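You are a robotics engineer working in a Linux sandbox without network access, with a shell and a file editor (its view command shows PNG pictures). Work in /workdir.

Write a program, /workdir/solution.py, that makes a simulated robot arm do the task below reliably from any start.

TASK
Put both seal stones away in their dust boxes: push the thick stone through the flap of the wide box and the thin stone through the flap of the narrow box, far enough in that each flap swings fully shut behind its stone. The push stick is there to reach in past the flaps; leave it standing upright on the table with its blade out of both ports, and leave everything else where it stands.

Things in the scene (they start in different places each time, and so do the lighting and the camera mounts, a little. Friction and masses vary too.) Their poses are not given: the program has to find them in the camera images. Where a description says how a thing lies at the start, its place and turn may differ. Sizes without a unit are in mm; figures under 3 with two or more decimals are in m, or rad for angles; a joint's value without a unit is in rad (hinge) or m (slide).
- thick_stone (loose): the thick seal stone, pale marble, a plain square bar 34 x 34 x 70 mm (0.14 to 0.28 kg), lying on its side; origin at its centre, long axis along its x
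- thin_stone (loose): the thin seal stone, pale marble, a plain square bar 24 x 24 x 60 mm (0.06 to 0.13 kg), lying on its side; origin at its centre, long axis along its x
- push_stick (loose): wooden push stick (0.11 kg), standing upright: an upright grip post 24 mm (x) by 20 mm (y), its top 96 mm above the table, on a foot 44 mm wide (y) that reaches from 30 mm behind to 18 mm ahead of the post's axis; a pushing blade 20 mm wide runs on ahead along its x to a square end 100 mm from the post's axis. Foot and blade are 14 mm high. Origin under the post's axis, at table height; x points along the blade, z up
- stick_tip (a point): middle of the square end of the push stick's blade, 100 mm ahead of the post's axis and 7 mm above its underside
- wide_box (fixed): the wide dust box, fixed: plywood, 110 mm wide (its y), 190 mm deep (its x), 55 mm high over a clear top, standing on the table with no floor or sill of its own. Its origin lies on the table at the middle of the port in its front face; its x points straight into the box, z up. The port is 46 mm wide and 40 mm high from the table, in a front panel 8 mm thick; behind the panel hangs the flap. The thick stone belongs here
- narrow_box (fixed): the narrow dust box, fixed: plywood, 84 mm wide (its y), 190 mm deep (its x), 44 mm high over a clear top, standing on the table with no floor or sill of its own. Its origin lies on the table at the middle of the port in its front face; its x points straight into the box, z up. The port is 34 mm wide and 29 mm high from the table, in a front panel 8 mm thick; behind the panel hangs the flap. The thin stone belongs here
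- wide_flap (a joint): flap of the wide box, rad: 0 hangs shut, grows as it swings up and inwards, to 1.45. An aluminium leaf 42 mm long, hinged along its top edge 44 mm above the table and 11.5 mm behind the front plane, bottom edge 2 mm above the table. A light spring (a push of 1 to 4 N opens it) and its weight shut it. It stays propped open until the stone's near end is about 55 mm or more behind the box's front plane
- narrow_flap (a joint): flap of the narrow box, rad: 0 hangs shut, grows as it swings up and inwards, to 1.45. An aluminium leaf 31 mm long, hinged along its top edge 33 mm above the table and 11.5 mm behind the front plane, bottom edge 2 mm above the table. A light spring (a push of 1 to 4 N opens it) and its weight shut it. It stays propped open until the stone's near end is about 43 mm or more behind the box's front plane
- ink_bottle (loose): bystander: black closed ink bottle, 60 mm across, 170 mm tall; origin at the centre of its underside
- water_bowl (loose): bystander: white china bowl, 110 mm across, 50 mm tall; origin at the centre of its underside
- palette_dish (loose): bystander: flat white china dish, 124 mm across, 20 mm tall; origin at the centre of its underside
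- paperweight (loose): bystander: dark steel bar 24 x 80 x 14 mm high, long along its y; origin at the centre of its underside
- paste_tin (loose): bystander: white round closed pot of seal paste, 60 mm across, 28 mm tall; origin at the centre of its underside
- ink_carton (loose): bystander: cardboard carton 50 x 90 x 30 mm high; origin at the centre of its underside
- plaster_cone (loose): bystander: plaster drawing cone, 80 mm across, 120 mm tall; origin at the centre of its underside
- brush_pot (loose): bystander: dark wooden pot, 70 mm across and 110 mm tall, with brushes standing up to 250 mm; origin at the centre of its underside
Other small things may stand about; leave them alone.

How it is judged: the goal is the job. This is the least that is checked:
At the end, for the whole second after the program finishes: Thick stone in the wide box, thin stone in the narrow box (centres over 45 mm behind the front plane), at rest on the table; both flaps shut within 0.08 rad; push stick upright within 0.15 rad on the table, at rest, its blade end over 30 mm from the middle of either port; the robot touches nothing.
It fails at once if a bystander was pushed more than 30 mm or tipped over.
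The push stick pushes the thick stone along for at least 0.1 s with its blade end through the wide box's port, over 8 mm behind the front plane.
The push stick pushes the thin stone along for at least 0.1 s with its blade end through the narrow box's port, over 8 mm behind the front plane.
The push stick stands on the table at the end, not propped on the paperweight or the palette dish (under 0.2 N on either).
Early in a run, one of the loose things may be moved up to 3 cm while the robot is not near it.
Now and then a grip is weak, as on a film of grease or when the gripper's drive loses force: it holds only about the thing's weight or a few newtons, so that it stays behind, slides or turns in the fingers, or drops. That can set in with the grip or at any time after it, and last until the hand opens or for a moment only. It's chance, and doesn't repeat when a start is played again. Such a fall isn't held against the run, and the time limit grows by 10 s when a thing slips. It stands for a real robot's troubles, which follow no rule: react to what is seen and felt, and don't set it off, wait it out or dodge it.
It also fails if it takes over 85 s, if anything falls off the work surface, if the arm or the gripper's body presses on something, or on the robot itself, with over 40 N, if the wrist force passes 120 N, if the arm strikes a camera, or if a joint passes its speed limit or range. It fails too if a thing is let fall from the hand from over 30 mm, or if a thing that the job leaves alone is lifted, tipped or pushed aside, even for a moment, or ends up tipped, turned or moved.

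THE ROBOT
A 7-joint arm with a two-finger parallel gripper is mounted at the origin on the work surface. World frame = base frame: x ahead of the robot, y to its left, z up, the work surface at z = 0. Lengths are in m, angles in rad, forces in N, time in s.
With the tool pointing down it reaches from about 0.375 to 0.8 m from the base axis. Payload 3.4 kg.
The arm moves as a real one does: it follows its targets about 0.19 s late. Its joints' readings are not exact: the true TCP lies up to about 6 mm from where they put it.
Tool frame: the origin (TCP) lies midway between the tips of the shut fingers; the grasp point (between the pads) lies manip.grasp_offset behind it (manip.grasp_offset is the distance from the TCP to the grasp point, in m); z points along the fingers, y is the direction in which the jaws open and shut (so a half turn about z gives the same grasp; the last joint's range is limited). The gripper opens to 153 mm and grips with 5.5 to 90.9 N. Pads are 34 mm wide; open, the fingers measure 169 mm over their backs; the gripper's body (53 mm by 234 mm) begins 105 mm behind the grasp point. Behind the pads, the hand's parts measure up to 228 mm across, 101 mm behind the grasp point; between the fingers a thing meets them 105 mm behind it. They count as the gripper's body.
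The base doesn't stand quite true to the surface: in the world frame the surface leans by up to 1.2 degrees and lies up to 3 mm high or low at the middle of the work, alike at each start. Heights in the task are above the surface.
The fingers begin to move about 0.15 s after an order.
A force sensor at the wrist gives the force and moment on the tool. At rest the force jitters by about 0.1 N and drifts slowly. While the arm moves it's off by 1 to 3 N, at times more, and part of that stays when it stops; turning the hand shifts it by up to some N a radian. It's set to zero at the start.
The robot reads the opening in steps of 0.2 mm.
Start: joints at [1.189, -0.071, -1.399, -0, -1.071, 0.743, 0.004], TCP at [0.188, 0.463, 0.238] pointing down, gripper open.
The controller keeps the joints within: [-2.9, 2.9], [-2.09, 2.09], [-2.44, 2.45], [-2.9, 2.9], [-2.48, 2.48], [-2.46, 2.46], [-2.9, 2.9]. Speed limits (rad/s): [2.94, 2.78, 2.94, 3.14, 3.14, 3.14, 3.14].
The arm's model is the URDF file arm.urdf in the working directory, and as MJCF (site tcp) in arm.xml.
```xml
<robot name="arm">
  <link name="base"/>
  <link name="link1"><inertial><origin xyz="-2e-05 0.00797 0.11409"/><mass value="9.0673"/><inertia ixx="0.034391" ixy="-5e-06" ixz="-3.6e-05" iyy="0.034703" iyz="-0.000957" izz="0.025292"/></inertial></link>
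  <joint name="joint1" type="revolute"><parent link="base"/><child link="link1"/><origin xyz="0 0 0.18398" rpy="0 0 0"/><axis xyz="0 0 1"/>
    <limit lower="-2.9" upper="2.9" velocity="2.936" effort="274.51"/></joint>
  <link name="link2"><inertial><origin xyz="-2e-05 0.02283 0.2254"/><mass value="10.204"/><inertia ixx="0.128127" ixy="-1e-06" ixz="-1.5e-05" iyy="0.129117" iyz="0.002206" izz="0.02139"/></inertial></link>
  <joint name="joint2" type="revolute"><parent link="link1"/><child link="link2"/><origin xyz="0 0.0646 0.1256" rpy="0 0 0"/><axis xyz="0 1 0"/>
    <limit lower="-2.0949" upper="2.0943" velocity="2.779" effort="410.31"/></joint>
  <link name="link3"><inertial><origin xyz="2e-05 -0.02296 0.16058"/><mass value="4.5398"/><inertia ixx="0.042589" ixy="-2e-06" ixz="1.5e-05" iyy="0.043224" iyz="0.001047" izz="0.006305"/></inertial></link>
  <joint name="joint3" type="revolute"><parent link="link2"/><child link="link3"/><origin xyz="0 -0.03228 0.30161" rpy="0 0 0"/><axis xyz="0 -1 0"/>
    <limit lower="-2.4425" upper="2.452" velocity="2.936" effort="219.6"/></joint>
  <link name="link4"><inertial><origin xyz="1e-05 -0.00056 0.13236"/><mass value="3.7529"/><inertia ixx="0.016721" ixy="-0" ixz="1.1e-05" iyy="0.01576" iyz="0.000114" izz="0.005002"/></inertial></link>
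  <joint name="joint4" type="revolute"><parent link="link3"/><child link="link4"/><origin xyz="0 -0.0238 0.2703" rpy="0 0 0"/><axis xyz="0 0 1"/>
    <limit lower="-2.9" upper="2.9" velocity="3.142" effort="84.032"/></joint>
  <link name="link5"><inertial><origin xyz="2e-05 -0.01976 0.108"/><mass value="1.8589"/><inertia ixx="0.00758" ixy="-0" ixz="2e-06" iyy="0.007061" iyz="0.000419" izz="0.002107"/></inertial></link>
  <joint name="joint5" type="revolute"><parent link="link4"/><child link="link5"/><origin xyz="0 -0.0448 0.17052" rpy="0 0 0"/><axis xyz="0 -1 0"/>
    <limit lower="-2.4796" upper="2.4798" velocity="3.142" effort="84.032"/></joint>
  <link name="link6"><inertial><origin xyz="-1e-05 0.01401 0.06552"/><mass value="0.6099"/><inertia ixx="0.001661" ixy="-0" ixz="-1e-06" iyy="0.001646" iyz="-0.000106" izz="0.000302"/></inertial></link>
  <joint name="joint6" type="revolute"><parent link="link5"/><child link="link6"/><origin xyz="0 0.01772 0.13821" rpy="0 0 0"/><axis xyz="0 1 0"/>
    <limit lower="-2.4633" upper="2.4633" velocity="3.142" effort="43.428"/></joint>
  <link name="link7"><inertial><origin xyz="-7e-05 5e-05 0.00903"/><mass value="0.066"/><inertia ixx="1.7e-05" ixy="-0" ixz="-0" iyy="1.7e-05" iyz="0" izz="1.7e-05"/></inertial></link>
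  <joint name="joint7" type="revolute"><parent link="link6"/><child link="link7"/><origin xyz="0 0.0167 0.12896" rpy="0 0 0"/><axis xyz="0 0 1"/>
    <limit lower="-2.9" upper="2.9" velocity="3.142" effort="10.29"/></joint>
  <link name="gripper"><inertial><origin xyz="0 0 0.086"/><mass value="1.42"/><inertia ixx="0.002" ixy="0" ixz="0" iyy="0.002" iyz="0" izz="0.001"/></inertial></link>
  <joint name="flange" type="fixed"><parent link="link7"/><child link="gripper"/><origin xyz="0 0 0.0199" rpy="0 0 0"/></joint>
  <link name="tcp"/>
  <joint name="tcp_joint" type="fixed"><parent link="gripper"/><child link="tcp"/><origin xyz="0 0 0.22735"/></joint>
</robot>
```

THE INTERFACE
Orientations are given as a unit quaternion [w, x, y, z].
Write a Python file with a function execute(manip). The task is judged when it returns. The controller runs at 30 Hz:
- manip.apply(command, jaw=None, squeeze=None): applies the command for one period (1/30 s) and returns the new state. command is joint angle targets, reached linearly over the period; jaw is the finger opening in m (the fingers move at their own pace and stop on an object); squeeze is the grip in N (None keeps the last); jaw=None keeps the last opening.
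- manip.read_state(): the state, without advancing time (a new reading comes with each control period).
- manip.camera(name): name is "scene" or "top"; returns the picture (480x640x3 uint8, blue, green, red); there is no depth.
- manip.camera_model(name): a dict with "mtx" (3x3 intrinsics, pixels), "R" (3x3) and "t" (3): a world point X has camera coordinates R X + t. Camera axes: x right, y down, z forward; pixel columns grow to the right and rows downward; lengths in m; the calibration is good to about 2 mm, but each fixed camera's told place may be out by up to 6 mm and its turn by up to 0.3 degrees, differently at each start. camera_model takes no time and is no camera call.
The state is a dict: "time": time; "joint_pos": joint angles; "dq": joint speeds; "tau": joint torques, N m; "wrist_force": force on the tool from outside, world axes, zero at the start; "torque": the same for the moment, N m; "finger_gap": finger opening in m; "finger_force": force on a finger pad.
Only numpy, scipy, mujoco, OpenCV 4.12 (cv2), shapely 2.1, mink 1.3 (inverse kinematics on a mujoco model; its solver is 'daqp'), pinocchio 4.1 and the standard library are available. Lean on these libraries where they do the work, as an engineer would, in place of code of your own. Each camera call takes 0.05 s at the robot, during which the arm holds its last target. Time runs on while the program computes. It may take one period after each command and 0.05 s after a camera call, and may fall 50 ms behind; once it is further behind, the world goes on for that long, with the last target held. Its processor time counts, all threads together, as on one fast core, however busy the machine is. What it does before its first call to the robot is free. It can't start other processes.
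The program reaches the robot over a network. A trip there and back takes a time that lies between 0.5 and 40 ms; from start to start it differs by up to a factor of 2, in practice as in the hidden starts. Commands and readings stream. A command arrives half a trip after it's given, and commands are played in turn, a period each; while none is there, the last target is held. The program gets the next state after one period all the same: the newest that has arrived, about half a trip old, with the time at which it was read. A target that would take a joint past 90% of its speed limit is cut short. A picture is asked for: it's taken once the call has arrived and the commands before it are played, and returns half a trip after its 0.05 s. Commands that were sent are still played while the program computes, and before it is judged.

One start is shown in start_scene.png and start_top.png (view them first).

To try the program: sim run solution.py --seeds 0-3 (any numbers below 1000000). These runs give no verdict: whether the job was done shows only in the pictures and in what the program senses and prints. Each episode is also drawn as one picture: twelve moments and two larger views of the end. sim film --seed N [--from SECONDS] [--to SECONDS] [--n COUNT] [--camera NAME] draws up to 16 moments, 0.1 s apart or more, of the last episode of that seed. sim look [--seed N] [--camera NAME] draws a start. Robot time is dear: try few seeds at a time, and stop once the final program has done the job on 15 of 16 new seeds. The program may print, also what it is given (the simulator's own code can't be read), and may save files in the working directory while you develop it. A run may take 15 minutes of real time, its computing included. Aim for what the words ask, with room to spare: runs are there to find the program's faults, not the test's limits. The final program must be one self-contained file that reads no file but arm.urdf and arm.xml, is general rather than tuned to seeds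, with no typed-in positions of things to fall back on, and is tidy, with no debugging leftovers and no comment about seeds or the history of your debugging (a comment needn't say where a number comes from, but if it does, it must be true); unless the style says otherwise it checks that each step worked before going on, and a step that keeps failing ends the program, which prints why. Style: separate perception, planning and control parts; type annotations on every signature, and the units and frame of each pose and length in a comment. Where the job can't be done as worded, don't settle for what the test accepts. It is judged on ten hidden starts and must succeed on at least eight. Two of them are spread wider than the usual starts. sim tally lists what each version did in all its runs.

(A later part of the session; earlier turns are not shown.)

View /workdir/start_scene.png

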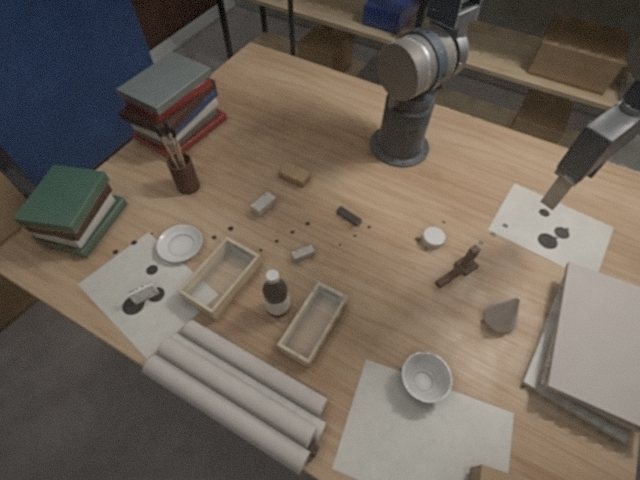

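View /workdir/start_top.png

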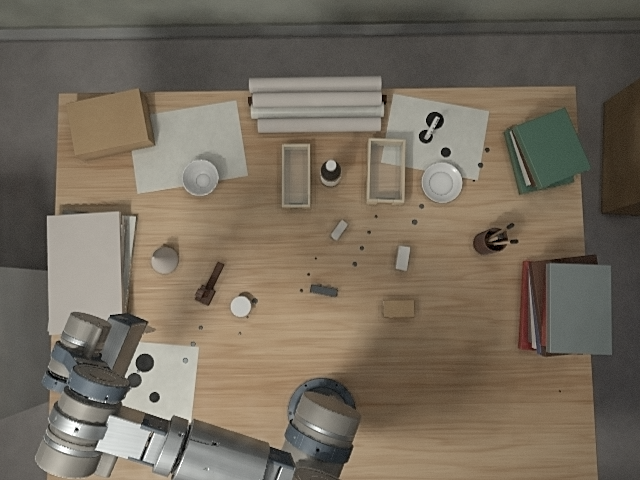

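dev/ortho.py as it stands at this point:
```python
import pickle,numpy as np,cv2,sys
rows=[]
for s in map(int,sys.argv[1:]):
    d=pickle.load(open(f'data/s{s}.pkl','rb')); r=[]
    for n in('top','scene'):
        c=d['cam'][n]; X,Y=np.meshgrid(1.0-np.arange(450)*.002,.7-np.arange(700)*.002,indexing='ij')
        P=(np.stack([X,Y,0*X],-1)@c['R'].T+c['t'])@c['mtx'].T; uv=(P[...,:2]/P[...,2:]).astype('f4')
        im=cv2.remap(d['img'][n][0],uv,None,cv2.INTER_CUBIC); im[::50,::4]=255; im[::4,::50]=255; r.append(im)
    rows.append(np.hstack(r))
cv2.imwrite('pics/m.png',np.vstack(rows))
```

```bash
cd /workdir; mkdir -p src; cat > src/a_common.py <<'E'
"""Put two seal stones away in their dust boxes with a push stick.

Each stone is laid in line with its port by hand, then pushed past the flap with the stick.
The file has five parts: shared geometry, perception, planning, control and the job itself.

Units: m, rad, N and s throughout.  Frames:
  base   the robot's base frame, as the joint readings give it.
  table  the base frame as the cameras see it, with z measured from the work surface.  It differs
         from the base frame by some mm, which `Calibration` learns by touch and sight.
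  own    a thing's own frame, as in the task description but always with z = 0 on the surface.
  hand   origin at the TCP, z up along the fingers, y along the jaws' travel.
"""
from __future__ import annotations

import itertools
from collections.abc import Callable, Iterable, Iterator, Sequence
from dataclasses import dataclass, replace
from functools import cache
from typing import Any

import cv2
import mink
import mujoco
import numpy as np
import shapely
from scipy.optimize import least_squares
from scipy.spatial.transform import Rotation

Array = np.ndarray
Pose = np.ndarray      # [x m, y m, yaw rad] of a thing standing on the surface, table frame
HandPose = np.ndarray  # [x m, y m, z m, yaw rad, pitch rad] of the hand; table frame unless said
Shape = shapely.Geometry


class JobError(Exception):
    """A step can't be done, or keeps failing."""


class Mishap(Exception):
    """A step went wrong in a way that another try may mend."""


# ======================================================================================
# Shared geometry
# ======================================================================================

def rect(length: float, width: float) -> Shape:
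    """Rectangle about the origin, m along x and y."""
    return shapely.box(-length / 2, -width / 2, length / 2, width / 2)


def disc(diameter: float) -> Shape:
    """Disc about the origin, m."""
    return shapely.Point(0, 0).buffer(diameter / 2, quad_segs=6)


def wrap(angle: Any, period: float = 2 * np.pi) -> Any:
    """The equivalent angle nearest to zero, rad."""
    return (angle + period / 2) % period - period / 2


def turn(yaw: float) -> Array:
    """Plane rotation by yaw, rad."""
    return np.array([[np.cos(yaw), -np.sin(yaw)], [np.sin(yaw), np.cos(yaw)]])


def place_points(points: Array, pose: Pose) -> Array:
    """Points (..., 2 or 3), m, from a thing's own frame to the table frame."""
    out = np.array(points, float)
    out[..., :2] = out[..., :2] @ turn(pose[2]).T + pose[:2]
    return out


def place_shape(shape: Shape, pose: Pose) -> Shape:
    """An outline, m, from a thing's own frame to the table frame."""
    return shapely.transform(shape, lambda xy: place_points(xy, pose))


def compose(pose: Pose, local: Sequence[float]) -> Pose:
    """Table pose of `local`, [x m, y m, yaw rad] in the own frame of `pose`."""
    return np.r_[pose[:2] + turn(pose[2]) @ np.asarray(local[:2]), wrap(pose[2] + local[2])]


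def relative(pose: Pose, frame: Pose) -> Array:
    """`pose` as [x m, y m, yaw rad] in the own frame of `frame`."""
    return np.r_[turn(-frame[2]) @ (pose[:2] - frame[:2]), wrap(pose[2] - frame[2])]


def hand_rotation(pose: HandPose) -> Array:
    """Rotation matrices (..., 3, 3) of hand poses; a positive pitch dips the hand's x axis."""
    return Rotation.from_euler("ZY", pose[..., 3:5]).as_matrix()


@dataclass(frozen=True)
class Pair:
    """A stone and its box; lengths in m."""
    stone: str
    box: str
    length: float       # of the stone
    side: float         # of the stone's square section
    box_width: float
    box_height: float
    port_width: float
    shut_depth: float   # the flap falls once the stone's near end is this far behind the front


PAIRS = (Pair("thick_stone", "wide_box", 0.070, 0.034, 0.110, 0.055, 0.046, 0.055),
         Pair("thin_stone", "narrow_box", 0.060, 0.024, 0.084, 0.044, 0.034, 0.043))
PAIR_OF = {name: pair for pair in PAIRS for name in (pair.stone, pair.box)}
STONES = tuple(pair.stone for pair in PAIRS)
BOXES = tuple(pair.box for pair in PAIRS)
STICK = "push_stick"

# Lengths in m; outlines in each thing's own frame.
BOX_DEPTH, BOX_WALL, BOX_LID = 0.190, 0.008, 0.003
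BLADE_REACH, BLADE_HEIGHT, POST_HEIGHT = 0.100, 0.014, 0.096
STICK_SOLE = shapely.box(-0.030, -0.022, 0.018, 0.022) | shapely.box(0, -0.010, BLADE_REACH, 0.010)
STICK_POST = rect(0.024, 0.020)


def box_outline(pair: Pair) -> Shape:
    """Outline of a dust box, m, own frame."""
    return shapely.box(0, -pair.box_width / 2, BOX_DEPTH, pair.box_width / 2)


# Every thing as prisms that enclose it: (outline in its own frame, top height), m; footprint first.
SOLIDS: dict[str, list[tuple[Shape, float]]] = {
    **{p.stone: [(rect(p.length, p.side), p.side)] for p in PAIRS},
    **{p.box: [(box_outline(p), p.box_height)] for p in PAIRS},
    STICK: [(STICK_SOLE, BLADE_HEIGHT), (STICK_POST, POST_HEIGHT)],
    "ink_bottle": [(disc(0.060), 0.145), (disc(0.036), 0.170)],
    "water_bowl": [(disc(0.110), 0.050)],
    "palette_dish": [(disc(0.124), 0.020)],
    "paperweight": [(rect(0.024, 0.080), 0.014)],
    "paste_tin": [(disc(0.060), 0.028)],
    "ink_carton": [(rect(0.050, 0.090), 0.030)],
    "plaster_cone": [(disc(0.080 - 0.020 * i), 0.030 * (i + 1)) for i in range(4)],
    "brush_pot": [(disc(0.070), 0.110), (disc(0.120), 0.250)],
}

# The hand, m, hand frame.
PAD_WIDTH, FINGER_THICKNESS, MAX_GAP = 0.034, 0.008, 0.153
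BODY_HALF_X, BODY_HALF_Y, BODY_BOTTOM, BODY_TOP = 0.0265, 0.117, 0.112, 0.210


def footprint(name: str, pose: Pose) -> Shape:
    """Where a thing covers the surface, m, table frame."""
    return place_shape(SOLIDS[name][0][0], pose)


def outline_pieces(shape: Shape, step: float) -> tuple[Array, Array, Array]:
    """An outline cut in pieces of at most `step` m: starts, ends (m) and outward normals."""
    ring = np.array(shapely.orient_polygons(shape).exterior.segmentize(step).coords)
    along = np.diff(ring, axis=0)
    along /= np.linalg.norm(along, axis=1, keepdims=True)
    return ring[:-1], ring[1:], np.c_[along[:, 1], -along[:, 0]]


def at_height(xy: Array, z: Any) -> Array:
    """Plane points (..., 2) lifted to height z, m."""
    return np.concatenate([xy, np.broadcast_to(z, xy.shape[:-1])[..., None]], axis=-1)


@dataclass(frozen=True)
class Block:
    """A cuboid that may hide things from a camera; m, table frame."""
    centre: Array
    axes: Array
    half: Array

    def hides(self, points: Array, eye: Array) -> Array:
        """Whether it cuts the line from each point (..., 3) to the eye; m, table frame."""
        start = (eye - self.centre) @ self.axes
        ray = (points - eye) @ self.axes + 1e-12
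        near, far = (-self.half - start) / ray, (self.half - start) / ray
        enter, leave = np.minimum(near, far).max(-1), np.maximum(near, far).min(-1)
        return (enter < leave) & (enter < 1) & (leave > 0)


def hidden(blocks: Iterable[Block], points: Array, eye: Array) -> Array:
    """Whether any block hides each point (..., 3) from the eye; m, table frame."""
    out = np.zeros(points.shape[:-1], bool)
    for block in blocks:
        out |= block.hides(points, eye)
    return out


def hand_blocks(pose: HandPose, gap: float) -> list[Block]:
    """Fingers, body and wrist, a little oversize, at a finger opening of `gap` m."""
    axes = hand_rotation(pose)
    finger_y = (gap + FINGER_THICKNESS) / 2
    parts = [((0, side * finger_y, BODY_BOTTOM / 2), (PAD_WIDTH / 2, FINGER_THICKNESS / 2, BODY_BOTTOM / 2))
             for side in (-1, 1)]
    parts += [((0, 0, (BODY_TOP + BODY_BOTTOM) / 2), (BODY_HALF_X, BODY_HALF_Y, (BODY_TOP - BODY_BOTTOM) / 2)),
              ((0, 0, 0.270), (0.030, 0.030, 0.060))]
    blocks = [Block(pose[:3] + axes @ centre, axes, np.add(half, 0.009)) for centre, half in parts]
    outward = Rotation.from_euler("z", np.arctan2(pose[1], pose[0])).as_matrix()
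    wrist = pose[:3] + axes @ (0, 0, 0.376) + outward @ (-0.030, 0, 0.070)
    return blocks + [Block(wrist, outward, np.array([0.090, 0.125, 0.125]))]


E
cat > src/b_perception.py <<'E'
# ======================================================================================
# Perception
# ======================================================================================

CELL = 0.004                                # m, grid of the template search
WORK_AREA = (0.10, -0.68, 0.90, 0.68)       # m, table frame: x, y from and to; the arm's front yard
EDGE_STEP = 0.0005                          # m, sampling across an edge


@dataclass(frozen=True)
class Camera:
    """Pinhole camera: a table point X, m, has camera coordinates rotation @ X + shift."""
    intrinsics: Array
    rotation: Array
    shift: Array

    @property
    def eye(self) -> Array:
        """Optical centre, m, table frame."""
        return -self.rotation.T @ self.shift

    def project(self, points: Array) -> Array:
        """Pixels (..., 2) of points (..., 3), m, table frame."""
        ray = (points @ self.rotation.T + self.shift) @ self.intrinsics.T
        return ray[..., :2] / ray[..., 2:]

    def moved(self, change: Array) -> Camera:
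        """The camera shifted by change[:3], m, and turned by change[3:], rad; table axes."""
        rotation = self.rotation @ Rotation.from_rotvec(change[3:]).as_matrix().T
        return Camera(self.intrinsics, rotation, -rotation @ (self.eye + change[:3]))


def colour_maps(picture: Array, camera: Camera) -> dict[str, Array]:
    """Per-pixel cues, measured against the table's wood so that the lighting drops out."""
    x0, y0, x1, y1 = WORK_AREA
    spots = camera.project(at_height(np.dstack(np.mgrid[x0:x1:0.02, y0:y1:0.02]), 0.0))
    cols, rows = np.clip(spots.reshape(-1, 2), 0, np.subtract(picture.shape[1::-1], 1)).astype(int).T
    blue, green, red = cv2.split(cv2.log(picture + 8))
    cool, ruddy = blue - red, 0.55 * red + 0.45 * blue - green
    cool -= np.percentile(cool[rows, cols], 35)
    wood = np.abs(cool[rows, cols]) < 0.05
    ruddy -= np.median(ruddy[rows, cols][wood])
    grey = cv2.cvtColor(picture, cv2.COLOR_BGR2GRAY)
    around = cv2.medianBlur(cv2.pyrDown(grey).astype(np.uint8), 35)
    light = cv2.log(grey + 8)
    shade = cv2.log(cv2.pyrUp(around).astype(np.float32) + 8) - light
    pale, dark = np.clip(cool / 0.22, 0, 1), np.clip((shade - 0.15) / 0.4, 0, 1)
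    return {"light": light, "cool": cool, "ruddy": ruddy, "grey": grey, "pale": pale,
            "marble": picture[..., 0] - 0.4 * picture[..., 2],
            "glazed": np.clip(cool / 0.1, 0, 1),
            "white": pale * (1 - dark),
            "steel": pale * np.clip(shade / 0.4, 0, 1),
            "black": np.clip((shade - 0.3) / 0.6, 0, 1),
            "brown": np.clip(ruddy / 0.04, 0, 1) * np.clip(shade / 0.35, 0, 1)}


@dataclass(frozen=True)
class View:
    """One picture's cues, its camera, and the parts of the robot that may be in the way."""
    camera: Camera
    maps: dict[str, Array]
    robot: list[Block]

    def sample(self, cue: str, points: Array, method: int = cv2.INTER_LINEAR) -> Array:
        """A cue at points (rows, cols, 3), m, table frame."""
        pixels = self.camera.project(points).astype(np.float32)
        return cv2.remap(self.maps[cue], pixels, None, method, borderMode=cv2.BORDER_REPLICATE)

    def sees(self, points: Array, others: Sequence[Block] = ()) -> Array:
        """Whether points (..., 3), m, table frame, are in the picture and not hidden."""
        pixels = self.camera.project(points)
        inside = ((pixels >= 0) & (pixels < self.maps["grey"].shape[::-1])).all(-1)
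        return inside & ~hidden([*self.robot, *others], points, self.camera.eye)


@dataclass(frozen=True)
class Mark:
    """A level patch by which a thing is known; m, own frame."""
    cue: str            # a colour cue that fills the patch, or "edge" for its outline
    shape: Shape
    height: float
    weight: float = 1.0


def rim(pair: Pair) -> Shape:
    """The middle line of a box's wall tops, m, own frame."""
    return box_outline(pair).buffer(-BOX_WALL / 2, join_style="mitre")


def patch(cue: str, shape: Shape, height: float) -> tuple[Mark, ...]:
    """Marks of a coloured face with a sharp outline; m, own frame."""
    return Mark(cue, shape, height), Mark("edge", shape, height)


ROUND = np.zeros(1)
HALF_TURN = np.radians(np.arange(-90, 90, 10))
FULL_TURN = np.radians(np.arange(-180, 180, 10))
FACING_ROBOT = np.radians(np.arange(-44, 45, 4))

# Marks and the yaws to try, rad, in the order of search: the least mistakable things first.
LOOKS: dict[str, tuple[tuple[Mark, ...], Array]] = {
    **{p.box: ((Mark("edge", rim(p), p.box_height), Mark("glazed", box_outline(p), p.box_height, 0.7)),
               FACING_ROBOT) for p in PAIRS},
    STICK: ((Mark("brown", STICK_SOLE, 0.010, 2.0), Mark("edge", STICK_SOLE, 0.010)), FULL_TURN),
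    "ink_bottle": ((Mark("black", disc(0.056), 0.110), Mark("white", disc(0.028), 0.168),
                    Mark("edge", disc(0.028), 0.168, 0.5)), ROUND),
    "palette_dish": ((Mark("edge", disc(0.122), 0.020), Mark("white", disc(0.124), 0.020, 0.5)), ROUND),
    "water_bowl": ((Mark("edge", disc(0.108), 0.050), Mark("white", disc(0.110), 0.050, 0.5)), ROUND),
    "paste_tin": (patch("white", disc(0.060), 0.028), ROUND),
    "plaster_cone": ((Mark("pale", disc(0.078), 0.004), Mark("edge", disc(0.080), 0.0)), ROUND),
    "brush_pot": ((Mark("brown", disc(0.070), 0.020), Mark("black", disc(0.070), 0.100),
                   Mark("edge", disc(0.070), 0.0), Mark("edge", disc(0.070), 0.110)), ROUND),
    "paperweight": (patch("steel", rect(0.024, 0.080), 0.012), HALF_TURN),
    **{p.stone: (patch("white", rect(p.length, p.side), p.side), HALF_TURN) for p in PAIRS},
    "ink_carton": ((Mark("edge", rect(0.050, 0.090), 0.030),), HALF_TURN),
}


@cache
def kernels(mark: Mark, yaw: float) -> list[Array]:
    """Correlation kernels of a mark turned by yaw, rad; a perfect match scores about 1."""
    shape = place_shape(mark.shape, np.array([0, 0, yaw]))
    reach = int(np.abs(shape.bounds).max() / CELL) + 5
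    x, y = np.mgrid[-reach:reach + 1, -reach:reach + 1] * CELL
    if mark.cue == "edge":
        start, end, normal = outline_pieces(shape, CELL / 2)
        middle = (start + end) / 2
        share_x, share_y = (np.clip(1 - np.abs(y[0][:, None] - middle[:, k]) / CELL, 0, 1) for k in (0, 1))
        angle = 2 * np.arctan2(normal[:, 1], normal[:, 0])
        return [np.float32(share_x * part @ share_y.T / len(angle)) for part in (np.cos(angle), np.sin(angle))]
    depth = shapely.distance(shape.exterior, shapely.points(x, y))
    depth *= np.where(shapely.contains_xy(shape, x, y), 1, -1)
    inside = np.clip(depth / CELL + 0.5, 0, 1)
    border = np.clip(1.5 - np.abs(depth / CELL + 2), 0, 1)
    return [np.float32(inside / inside.sum() - border / border.sum())]


class Plan:
    """Views resampled as level slices over an area (x, y from and to; m, table frame)."""

    def __init__(self, views: Sequence[View], area: Sequence[float]) -> None:
        self.views = views
        self.grid = np.dstack(np.mgrid[area[0]:area[2]:CELL, area[1]:area[3]:CELL])  # m, table frame
        self._slices: dict[tuple[str, float], list[Array]] = {}

    @staticmethod
    def _edges(view: View, points: Array) -> Array:
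        """Edge direction, as the cosine and sine of twice its angle, fading where edges are faint."""
        xx = yy = xy = 0.0
        for cue, gain in (("light", 1.0), ("cool", 1.0), ("ruddy", 2.0)):
            level = gain * view.sample(cue, points)
            dx, dy = cv2.Sobel(level, -1, 0, 1, scale=1 / 8), cv2.Sobel(level, -1, 1, 0, scale=1 / 8)
            xx, yy, xy = xx + dx * dx, yy + dy * dy, xy + dx * dy
        return np.array([xx - yy, 2 * xy]) / (xx + yy + 0.04 ** 2)

    def slice(self, cue: str, height: float) -> list[Array]:
        """A cue at a height, m, averaged over the views that see each place."""
        if (cue, height) not in self._slices:
            points = at_height(self.grid, height)
            total, count = 0.0, 1e-3
            for view in self.views:
                seen = cv2.resize(np.float32(view.sees(points[2::4, 2::4])), points.shape[1::-1])
                layers = self._edges(view, points) if cue == "edge" else view.sample(cue, points)[None]
                total, count = total + layers * seen, count + seen
            self._slices[cue, height] = list(np.float32(total / count))
        return self._slices[cue, height]

    def find(self, name: str, allowed: Shape, yaws: Array | None = None) -> tuple[Pose, float]:
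        """Best match of a thing with its origin in `allowed` (m, table frame), and its score."""
        marks, all_yaws = LOOKS[name]
        mask = shapely.contains_xy(allowed, self.grid[..., 0], self.grid[..., 1]).astype(np.uint8)
        best, best_score = np.zeros(3), -1.0
        for yaw in all_yaws if yaws is None else yaws:
            scores = sum(mark.weight * cv2.filter2D(layer, -1, kernel, borderType=cv2.BORDER_CONSTANT)
                         for mark in marks
                         for layer, kernel in zip(self.slice(mark.cue, mark.height), kernels(mark, yaw)))
            _, score, _, (col, row) = cv2.minMaxLoc(scores, mask)
            if score > best_score:
                best, best_score = np.r_[self.grid[row, col], yaw], score
        return best, best_score / sum(mark.weight for mark in marks)


def find_near(name: str, guess: Pose, radius: float, views: Sequence[View],
              swing: float = np.pi) -> tuple[Pose, float]:
    """Best match within `radius` m and `swing` rad of a guess, and its score."""
    reach = radius + np.abs(SOLIDS[name][0][0].bounds).max() + 0.025
    yaws = LOOKS[name][1]
    yaws = yaws[np.abs(wrap(yaws - guess[2], np.pi if yaws is HALF_TURN else 2 * np.pi)) <= swing]
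    plan = Plan(views, np.r_[guess[:2] - reach, guess[:2] + reach])
    return plan.find(name, shapely.Point(guess[:2]).buffer(radius), yaws)


def edge_offsets(name: str, pose: Pose, view: View, others: Sequence[Block], span: float) -> Array:
    """Where the picture puts each piece of a thing's outline, within `span` m of the model's.

    Rows: the piece's middle (x, y m, table frame), its normal, its offset along that (m), a weight.
    """
    is_box = name in BOXES
    shape = rim(PAIR_OF[name]) if is_box else SOLIDS[name][0][0]
    start, end, normal = outline_pieces(place_shape(shape, pose), 0.030 if is_box else 0.018)
    middle = (start + end) / 2
    height = np.full(len(start), SOLIDS[name][0][1] - is_box * BOX_LID)
    if name == STICK:   # top and sides are alike, so the near sides end at the surface
        height[((view.camera.eye[:2] - middle) * normal).sum(1) > 0] = 0.0
    flank, wall = round(0.0015 / EDGE_STEP), round(BOX_WALL / 2 / EDGE_STEP) * is_box
    inner = round(span / EDGE_STEP)
    across = np.arange(-inner - flank - wall, inner + flank + wall + 1) * EDGE_STEP
    along = start[:, None] + (end - start)[:, None] * np.linspace(0.15, 0.85, 6)[:, None]
    points = at_height(along[:, :, None] + normal[:, None, None] * across[:, None], height[:, None, None])
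    cue = "marble" if name in STONES else "grey"
    profile = view.sample(cue, points.reshape(-1, len(across), 3), cv2.INTER_CUBIC)
    profile = profile.reshape(points.shape[:3]).mean(1) * (-1 if name == STICK else 1)
    fall = profile[:, :-2 * flank] - profile[:, 2 * flank:]
    if is_box:          # a wall top is a bright stripe: a rise, then a fall
        fall = fall[:, 2 * wall:] - fall[:, :-2 * wall]
    peak, strength = fall.argmax(1), fall.max(1)
    crest = np.clip(fall - 0.7 * strength[:, None], 1e-9, None)
    offset = (crest @ np.arange(-inner, inner + 1)) / crest.sum(1) * EDGE_STEP
    usable = (peak > 0) & (peak < 2 * inner) & (strength > 2)
    usable &= view.sees(points[:, ::5, ::len(across) - 1], others).all((1, 2))
    weight = np.sqrt(np.linalg.norm(end - start, axis=1) / 0.02) * np.clip(strength / 12, 0, 1)
    return np.c_[middle, normal, offset, weight][usable]


def fit_edges(name: str, pose: Pose, views: Sequence[View], others: Sequence[Block] = ()) -> Pose:
    """Refine a pose to a fraction of a pixel by robust least squares on the outline's edges."""
    for span in (0.006, 0.004, 0.003):
        rows = np.vstack([edge_offsets(name, pose, view, others, span) for view in views])
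        arm, normal, offset, weight = rows[:, :2] - pose[:2], rows[:, 2:4], rows[:, 4], rows[:, 5]
        # Unknowns: shift in x and y, turn, and the swelling of the outline by blur.
        design = np.c_[normal, arm[:, 0] * normal[:, 1] - arm[:, 1] * normal[:, 0], np.ones(len(rows))]
        trust, step = weight ** 2, np.zeros(4)
        for _ in range(5):
            step = np.linalg.solve(design.T * trust @ design + np.diag([0.02, 0.02, 1e-5, 0.3]),
                                   design.T * trust @ offset)
            trust = weight ** 2 / (1 + ((offset - design @ step) / (span / 3)) ** 2)
        pose = pose + step[:3]
    return pose


def landmarks(name: str, pose: Pose) -> Array:
    """Points along the top outline of a thing's footprint prism, m, table frame."""
    shape, height = SOLIDS[name][0]
    return at_height(place_points(outline_pieces(shape, 0.02)[0], pose), height)


class Perception:
    """Finds the things in the two cameras' pictures and keeps their poses (table frame)."""

    MIN_SCORE = 0.3

    def __init__(self) -> None:
        self.cameras: dict[str, Camera] = {}
        self.poses: dict[str, Pose] = {}
        self.scores: dict[str, float] = {}
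        for marks, yaws in LOOKS.values():
            for mark, yaw in itertools.product(marks, yaws):
                kernels(mark, yaw)

    def view(self, camera: str, picture: Array, robot: list[Block]) -> View:
        """Prepare a picture (float, BGR) for measuring."""
        return View(self.cameras[camera], colour_maps(picture, self.cameras[camera]), robot)

    def survey(self, top: View, scene: View) -> None:
        """Find everything from scratch, and bring the two cameras into agreement."""
        from_top = Plan([top], WORK_AREA)
        for name in BOXES:
            self._discover(name, from_top)
        shift = np.mean([self.poses[name] - find_near(name, self.poses[name], 0.035, [scene], 0.08)[0]
                         for name in BOXES], axis=0)
        rough = replace(scene, camera=scene.camera.moved(np.r_[shift[:2], 0, 0, 0, 0]))
        from_both = Plan([top, rough], WORK_AREA)
        for name in LOOKS:
            if name not in BOXES:
                self._discover(name, from_both)
        self._register(top, rough, scene.camera)

    def _discover(self, name: str, plan: Plan) -> None:
        """Search all the free surface for a thing."""
        taken = shapely.union_all([footprint(other, pose) for other, pose in self.poses.items() if other != name])
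        free = shapely.box(*WORK_AREA).buffer(-0.04) - taken.buffer(0.010)
        pose, self.scores[name] = plan.find(name, free)
        if name in (*BOXES, *STONES, STICK):
            if self.scores[name] < self.MIN_SCORE:
                raise JobError(f"{name} is not to be seen")
            pose = fit_edges(name, pose, plan.views, self.screens(name, pose))
        self.poses[name] = pose

    def _register(self, top: View, scene: View, told: Camera) -> None:
        """Correct the scene camera to agree with the top one, then share the error between them."""
        points, pixels = [], []
        for name in (*BOXES, *STONES, STICK):
            seen = [fit_edges(name, self.poses[name], [view], self.screens(name, self.poses[name]))
                    for view in (top, scene)]
            step = 6 if name == STICK else 3
            points.append(landmarks(name, seen[0])[::step])
            pixels.append(scene.camera.project(landmarks(name, seen[1])[::step]))
        points, pixels = np.vstack(points), np.vstack(pixels)

        def misfit(change: Array) -> Array:
            return np.r_[(told.moved(change).project(points) - pixels).ravel() / 0.4, change / 0.012]

        def slide_misfit(slide: Array) -> Array:
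            return (told.project(points + np.r_[slide, 0]) - pixels).ravel()

        agreed = told.moved(least_squares(misfit, np.zeros(6), loss="soft_l1", x_scale=0.01).x)
        share = np.r_[least_squares(slide_misfit, np.zeros(2)).x / 2, 0, 0, 0, 0]
        self.cameras = {"top": top.camera.moved(share), "scene": agreed.moved(share)}
        views = [replace(top, camera=self.cameras["top"]), replace(scene, camera=self.cameras["scene"])]
        self.poses = {name: pose + share[:3] for name, pose in self.poses.items()}
        for name in (*BOXES, *STONES, STICK):
            self.poses[name] = fit_edges(name, self.poses[name], views, self.screens(name, self.poses[name]))

    def screens(self, name: str, pose: Pose) -> list[Block]:
        """The things that may hide part of the outline of thing `name`, were it at `pose`."""
        blocks = []
        for other, place in {**self.poses, name: pose}.items():
            if other == STICK:
                centre, half = (0, 0, 0.056), (0.013, 0.011, 0.041)
            elif other in BOXES and other != name:     # the front panel with its flap
                height = PAIR_OF[other].box_height
                centre, half = (0.006, 0, height / 2), (0.007, PAIR_OF[other].box_width / 2, height / 2)
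            elif other == "ink_bottle" and other != name:
                centre, half = (0, 0, 0.085), (0.026, 0.026, 0.085)
            else:
                continue
            blocks.append(Block(place_points(np.array(centre), place),
                                Rotation.from_euler("z", place[2]).as_matrix(), np.array(half)))
        return blocks


E
cat > dev/tp.py <<'E'
import sys,pickle,time; sys.path.insert(0,'.')
from solution import *
cv2.setNumThreads(1); np.set_printoptions(suppress=True,precision=1,linewidth=220)
def load(s):
    d=pickle.load(open(f'data/s{s}.pkl','rb')); P=Perception()
    P.cameras={n:Camera(c['mtx'],c['R'],c['t']) for n,c in d['cam'].items()}
    hb=hand_blocks(np.array([.188,.463,.238,1.185,0]),.153)
    mk=lambda:[P.view(n,np.mean(d['img'][n],0,dtype='f4'),hb) for n in('top','scene')]
    e=P.cameras['top'].eye;t=time.process_time(); P.survey(*mk()); P.t=time.process_time()-t; P.share=P.cameras['top'].eye-e
    return d,P,mk()
if __name__=='__main__':
  ims=[];D=[];W={}
  print(list(LOOKS))
  for s in range(24):
    d,P,V=load(s); W[s]=(P.poses,P.cameras)
    df=[]
    for n in (*BOXES,*STONES,STICK):
        a,b=[fit_edges(n,P.poses[n],[v],P.screens(n,P.poses[n])) for v in V]; df.append((b-a)*[1e3,1e3,57.3])
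    D.append(df)
    print(s,'%.2fs'%P.t,' '.join('%.2f'%v for v in P.scores.values()),P.share[:2]*1e3,np.ravel(df))
    im=cv2.resize(d['img']['top'][0],None,fx=1.4,fy=1.4,interpolation=2)
    for n,p in P.poses.items():
        L=landmarks(n,p)
        if n in('ink_bottle','plaster_cone'):L[:,2]=0
        uv=(V[0].camera.project(L)+.5)*1.4-.5
        cv2.polylines(im,[np.int32(uv*16)],True,(0,0,255) if n in('thick_stone','wide_box','water_bowl','paste_tin') else (0,255,0),1,cv2.LINE_AA,4)
    ims.append(im[150:500,150:770])
  D=np.array(D);print(D.mean(0),D.std(0)); pickle.dump(W,open('data/worlds.pkl','wb'))
  for k in (0,1): cv2.imwrite(f'pics/m{k}.png',np.vstack([np.hstack(ims[i:i+3]) for i in range(12*k,12*k+12,3)]))
E
cat src/*.py > solution.py; OMP_NUM_THREADS=1 python dev/tp.py
```

View /workdir/pics/m0.png

View /workdir/pics/m1.png

```text
['wide_box', 'narrow_box', 'push_stick', 'ink_bottle', 'palette_dish', 'water_bowl', 'paste_tin', 'plaster_cone', 'brush_pot', 'paperweight', 'thick_stone', 'thin_stone', 'ink_carton']
0 3.36s 0.73 0.75 0.56 0.70 0.59 0.50 0.82 0.50 0.47 0.65 0.79 0.68 0.50 [-6.7 -1.7] [ 0.   0.5 -0.3 -0.1 -0.3  0.1  0.4  0.7 -0.3  0.6 -0.3  0.1 -0.9 -0.2 -0.5]
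1 3.55s 0.74 0.78 0.76 0.68 0.77 0.65 0.83 0.63 0.44 0.76 0.80 0.80 0.48 [ 3.9 -4.9] [ 0.2 -0.6  0.3 -0.7 -0.2 -0.1  0.9  0.3  0.2  0.6  0.9  0.3 -0.2  0.3  0.1]
2 3.37s 0.76 0.60 0.64 0.68 0.70 0.66 0.82 0.63 0.45 0.69 0.72 0.75 0.56 [-5.5  1.8] [-0.7  0.3 -0.5  0.1  0.   0.4  2.7  1.  -0.8  1.4  1.1  1.3  2.7  4.3 -0.1]
3 3.60s 0.70 0.77 0.75 0.69 0.55 0.62 0.76 0.57 0.45 0.64 0.81 0.65 0.45 [-0.6  2.4] [-0.2 -0.4  0.2 -0.3  0.2 -0.1  0.6  0.2  0.3  0.8  0.  -0.8 -0.7  0.2 -0.3]
4 3.46s 0.70 0.61 0.73 0.71 0.71 0.52 0.87 0.60 0.44 0.58 0.78 0.71 0.54 [-0.2  0.1] [-0.1  0.3 -0.2 -0.  -0.5  0.   0.5  0.6  1.1  0.1 -0.1  0.7 -0.4  0.4  0.1]
5 3.49s 0.81 0.81 0.71 0.69 0.62 0.66 0.81 0.48 0.45 0.64 0.76 0.66 0.54 [ 0.  -1.7] [ 0.  -0.4  0.2 -0.4  0.3 -0.1  0.7 -0.3  0.1  0.7  0.4 -0.7 -0.6  0.5 -0.5]
6 3.57s 0.66 0.64 0.62 0.67 0.58 0.61 0.80 0.52 0.40 0.64 0.80 0.72 0.66 [1.7 1.6] [-0.4  0.1 -0.1  0.1  0.1 -0.1  0.7 -0.4 -0.6  0.7  1.1 -0.5 -0.8 -0.1 -0.1]
7 3.60s 0.72 0.72 0.73 0.63 0.65 0.53 0.72 0.64 0.42 0.63 0.66 0.70 0.51 [-3.3  1.4] [-0.1 -0.4  0.3 -0.4 -0.1 -0.1  0.4  1.4  0.1  0.6 -0.6  0.5  0.   0.3  0. ]
8 3.62s 0.67 0.69 0.65 0.69 0.68 0.56 0.85 0.65 0.38 0.70 0.77 0.79 0.54 [1.5 0.3] [-0.3  0.1 -0.1 -0.3 -0.2  0.1  0.7 -0.4 -0.   0.4  0.3  0.1  0.7 -0.   0.8]
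9 3.62s 0.68 0.67 0.72 0.66 0.73 0.54 0.76 0.59 0.43 0.71 0.72 0.81 0.52 [-6.   0.7] [-0.  -0.4  0.1 -0.7 -0.  -0.1  1.   0.8 -0.3  0.5  0.4 -0.3  0.  -0.2 -0. ]
10 3.77s 0.74 0.78 0.66 0.71 0.72 0.78 0.74 0.58 0.46 0.64 0.79 0.75 0.47 [0.6 1.3] [-0.3  0.2 -0.2 -0.1 -0.1 -0.1  0.8  0.5 -0.4  0.5 -0.1  1.2 -0.3  0.   0.2]
11 3.89s 0.75 0.80 0.78 0.67 0.72 0.75 0.85 0.65 0.43 0.64 0.74 0.73 0.55 [ 2.1 -1.3] [-0.1 -0.4  0.2 -0.4 -0.4  0.1  1.   0.1 -0.8  0.1  0.7  0.1 -0.   0.   0.2]
12 3.78s 0.85 0.65 0.51 0.68 0.54 0.63 0.79 0.71 0.42 0.57 0.78 0.80 0.43 [-0.1 -2.3] [-0.2  0.1 -0.  -0.4 -0.1 -0.1  0.6  0.7  0.6  0.5  0.8  0.5  0.6 -0.1  0. ]
13 3.80s 0.76 0.80 0.64 0.67 0.82 0.80 0.79 0.55 0.49 0.72 0.79 0.79 0.49 [-4.8 -1.6] [-0.2 -0.   0.  -0.4 -0.1 -0.   0.2  0.1  0.7  0.8  0.4  0.3  0.3 -0.3  0.2]
14 3.20s 0.73 0.81 0.65 0.59 0.58 0.71 0.76 0.68 0.40 0.58 0.76 0.74 0.42 [ 0.2 -0.2] [-0.3 -0.5  0.2 -0.6 -0.3 -0.   0.3 -0.   0.7  1.1  0.3  0.6  0.1  0.1 -0.2]
15 3.57s 0.67 0.60 0.65 0.64 0.70 0.58 0.75 0.70 0.48 0.64 0.68 0.74 0.40 [-0.3 -1.1] [-0.5 -0.1 -0.2  0.   0.   0.1  1.1 -0.1  0.5  1.8 -0.9 -0.2 -0.8 -1.  -0.2]
16 3.45s 0.79 0.79 0.67 0.71 0.87 0.55 0.59 0.69 0.42 0.63 0.71 0.65 0.48 [2.6 6.2] [-0.1  0.6 -0.2 -0.6  0.2 -0.3  1.5  1.   0.5  5.   4.2 -0.9 -0.3 -0.  -0.3]
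17 3.53s 0.81 0.69 0.67 0.69 0.69 0.63 0.81 0.45 0.40 0.66 0.72 0.79 0.50 [ 8.3 -3.6] [ 0.1  0.7 -0.3 -5.7  0.5 -0.7 -0.3 -0.9 -0.2 -2.9  1.5  0.7 -1.   2.2 -0.3]
18 3.27s 0.81 0.76 0.74 0.69 0.75 0.51 0.68 0.66 0.42 0.51 0.78 0.73 0.47 [ 0.2 -0.1] [ 0.3  0.1 -0.  -0.8 -0.2  0.   0.8  0.3  0.3  0.5  0.4 -0.3 -0.3  0.   0.2]
19 3.48s 0.67 0.67 0.69 0.64 0.62 0.61 0.82 0.62 0.48 0.72 0.74 0.65 0.50 [-4.5 -1.4] [-1.7 -6.2 -1.  -0.  -0.1 -0.   1.  -3.1  0.7  0.4 -2.7 -1.5  1.5  0.9 -0.9]
20 3.40s 0.85 0.75 0.59 0.69 0.66 0.65 0.81 0.73 0.38 0.64 0.79 0.76 0.56 [0.4 1.3] [-0.3 -0.  -0.  -0.2 -0.5  0.2  0.4  0.5 -0.2  1.   0.3 -1.   0.4  0.7  0.6]
21 3.54s 0.70 0.73 0.66 0.66 0.46 0.49 0.75 0.68 0.39 0.66 0.70 0.78 0.44 [-5.3 -4.6] [-0.8  0.3 -0.3  0.8  0.6 -0.3  5.2  3.5  0.4  1.5  0.9  0.   1.1  0.4 -0.5]
22 3.43s 0.80 0.69 0.63 0.62 0.52 0.55 0.69 0.64 0.39 0.58 0.61 0.71 0.43 [-3.5  2.3] [ 0.3  0.3 -0.1 -0.7 -0.2 -0.1  2.9  1.9  0.   2.1  0.9  2.   0.7  0.9  1. ]
23 3.44s 0.74 0.73 0.66 0.63 0.52 0.54 0.77 0.65 0.38 0.59 0.74 0.73 0.49 [-3.1  3.6] [-0.3  0.1 -0.   0.2 -0.1  0.   2.7  0.2  0.1  4.7  1.5  1.1  0.2  0.1  0.8]
[[-0.2 -0.2 -0.1]
 [-0.5 -0.1 -0. ]
 [ 1.1  0.4  0.1]
 [ 1.   0.5  0.1]
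 [ 0.1  0.4  0. ]] [[0.4 1.3 0.3]
 [1.1 0.3 0.2]
 [1.1 1.1 0.5]
 [1.5 1.2 0.8]
 [0.8 1.  0.4]]
```

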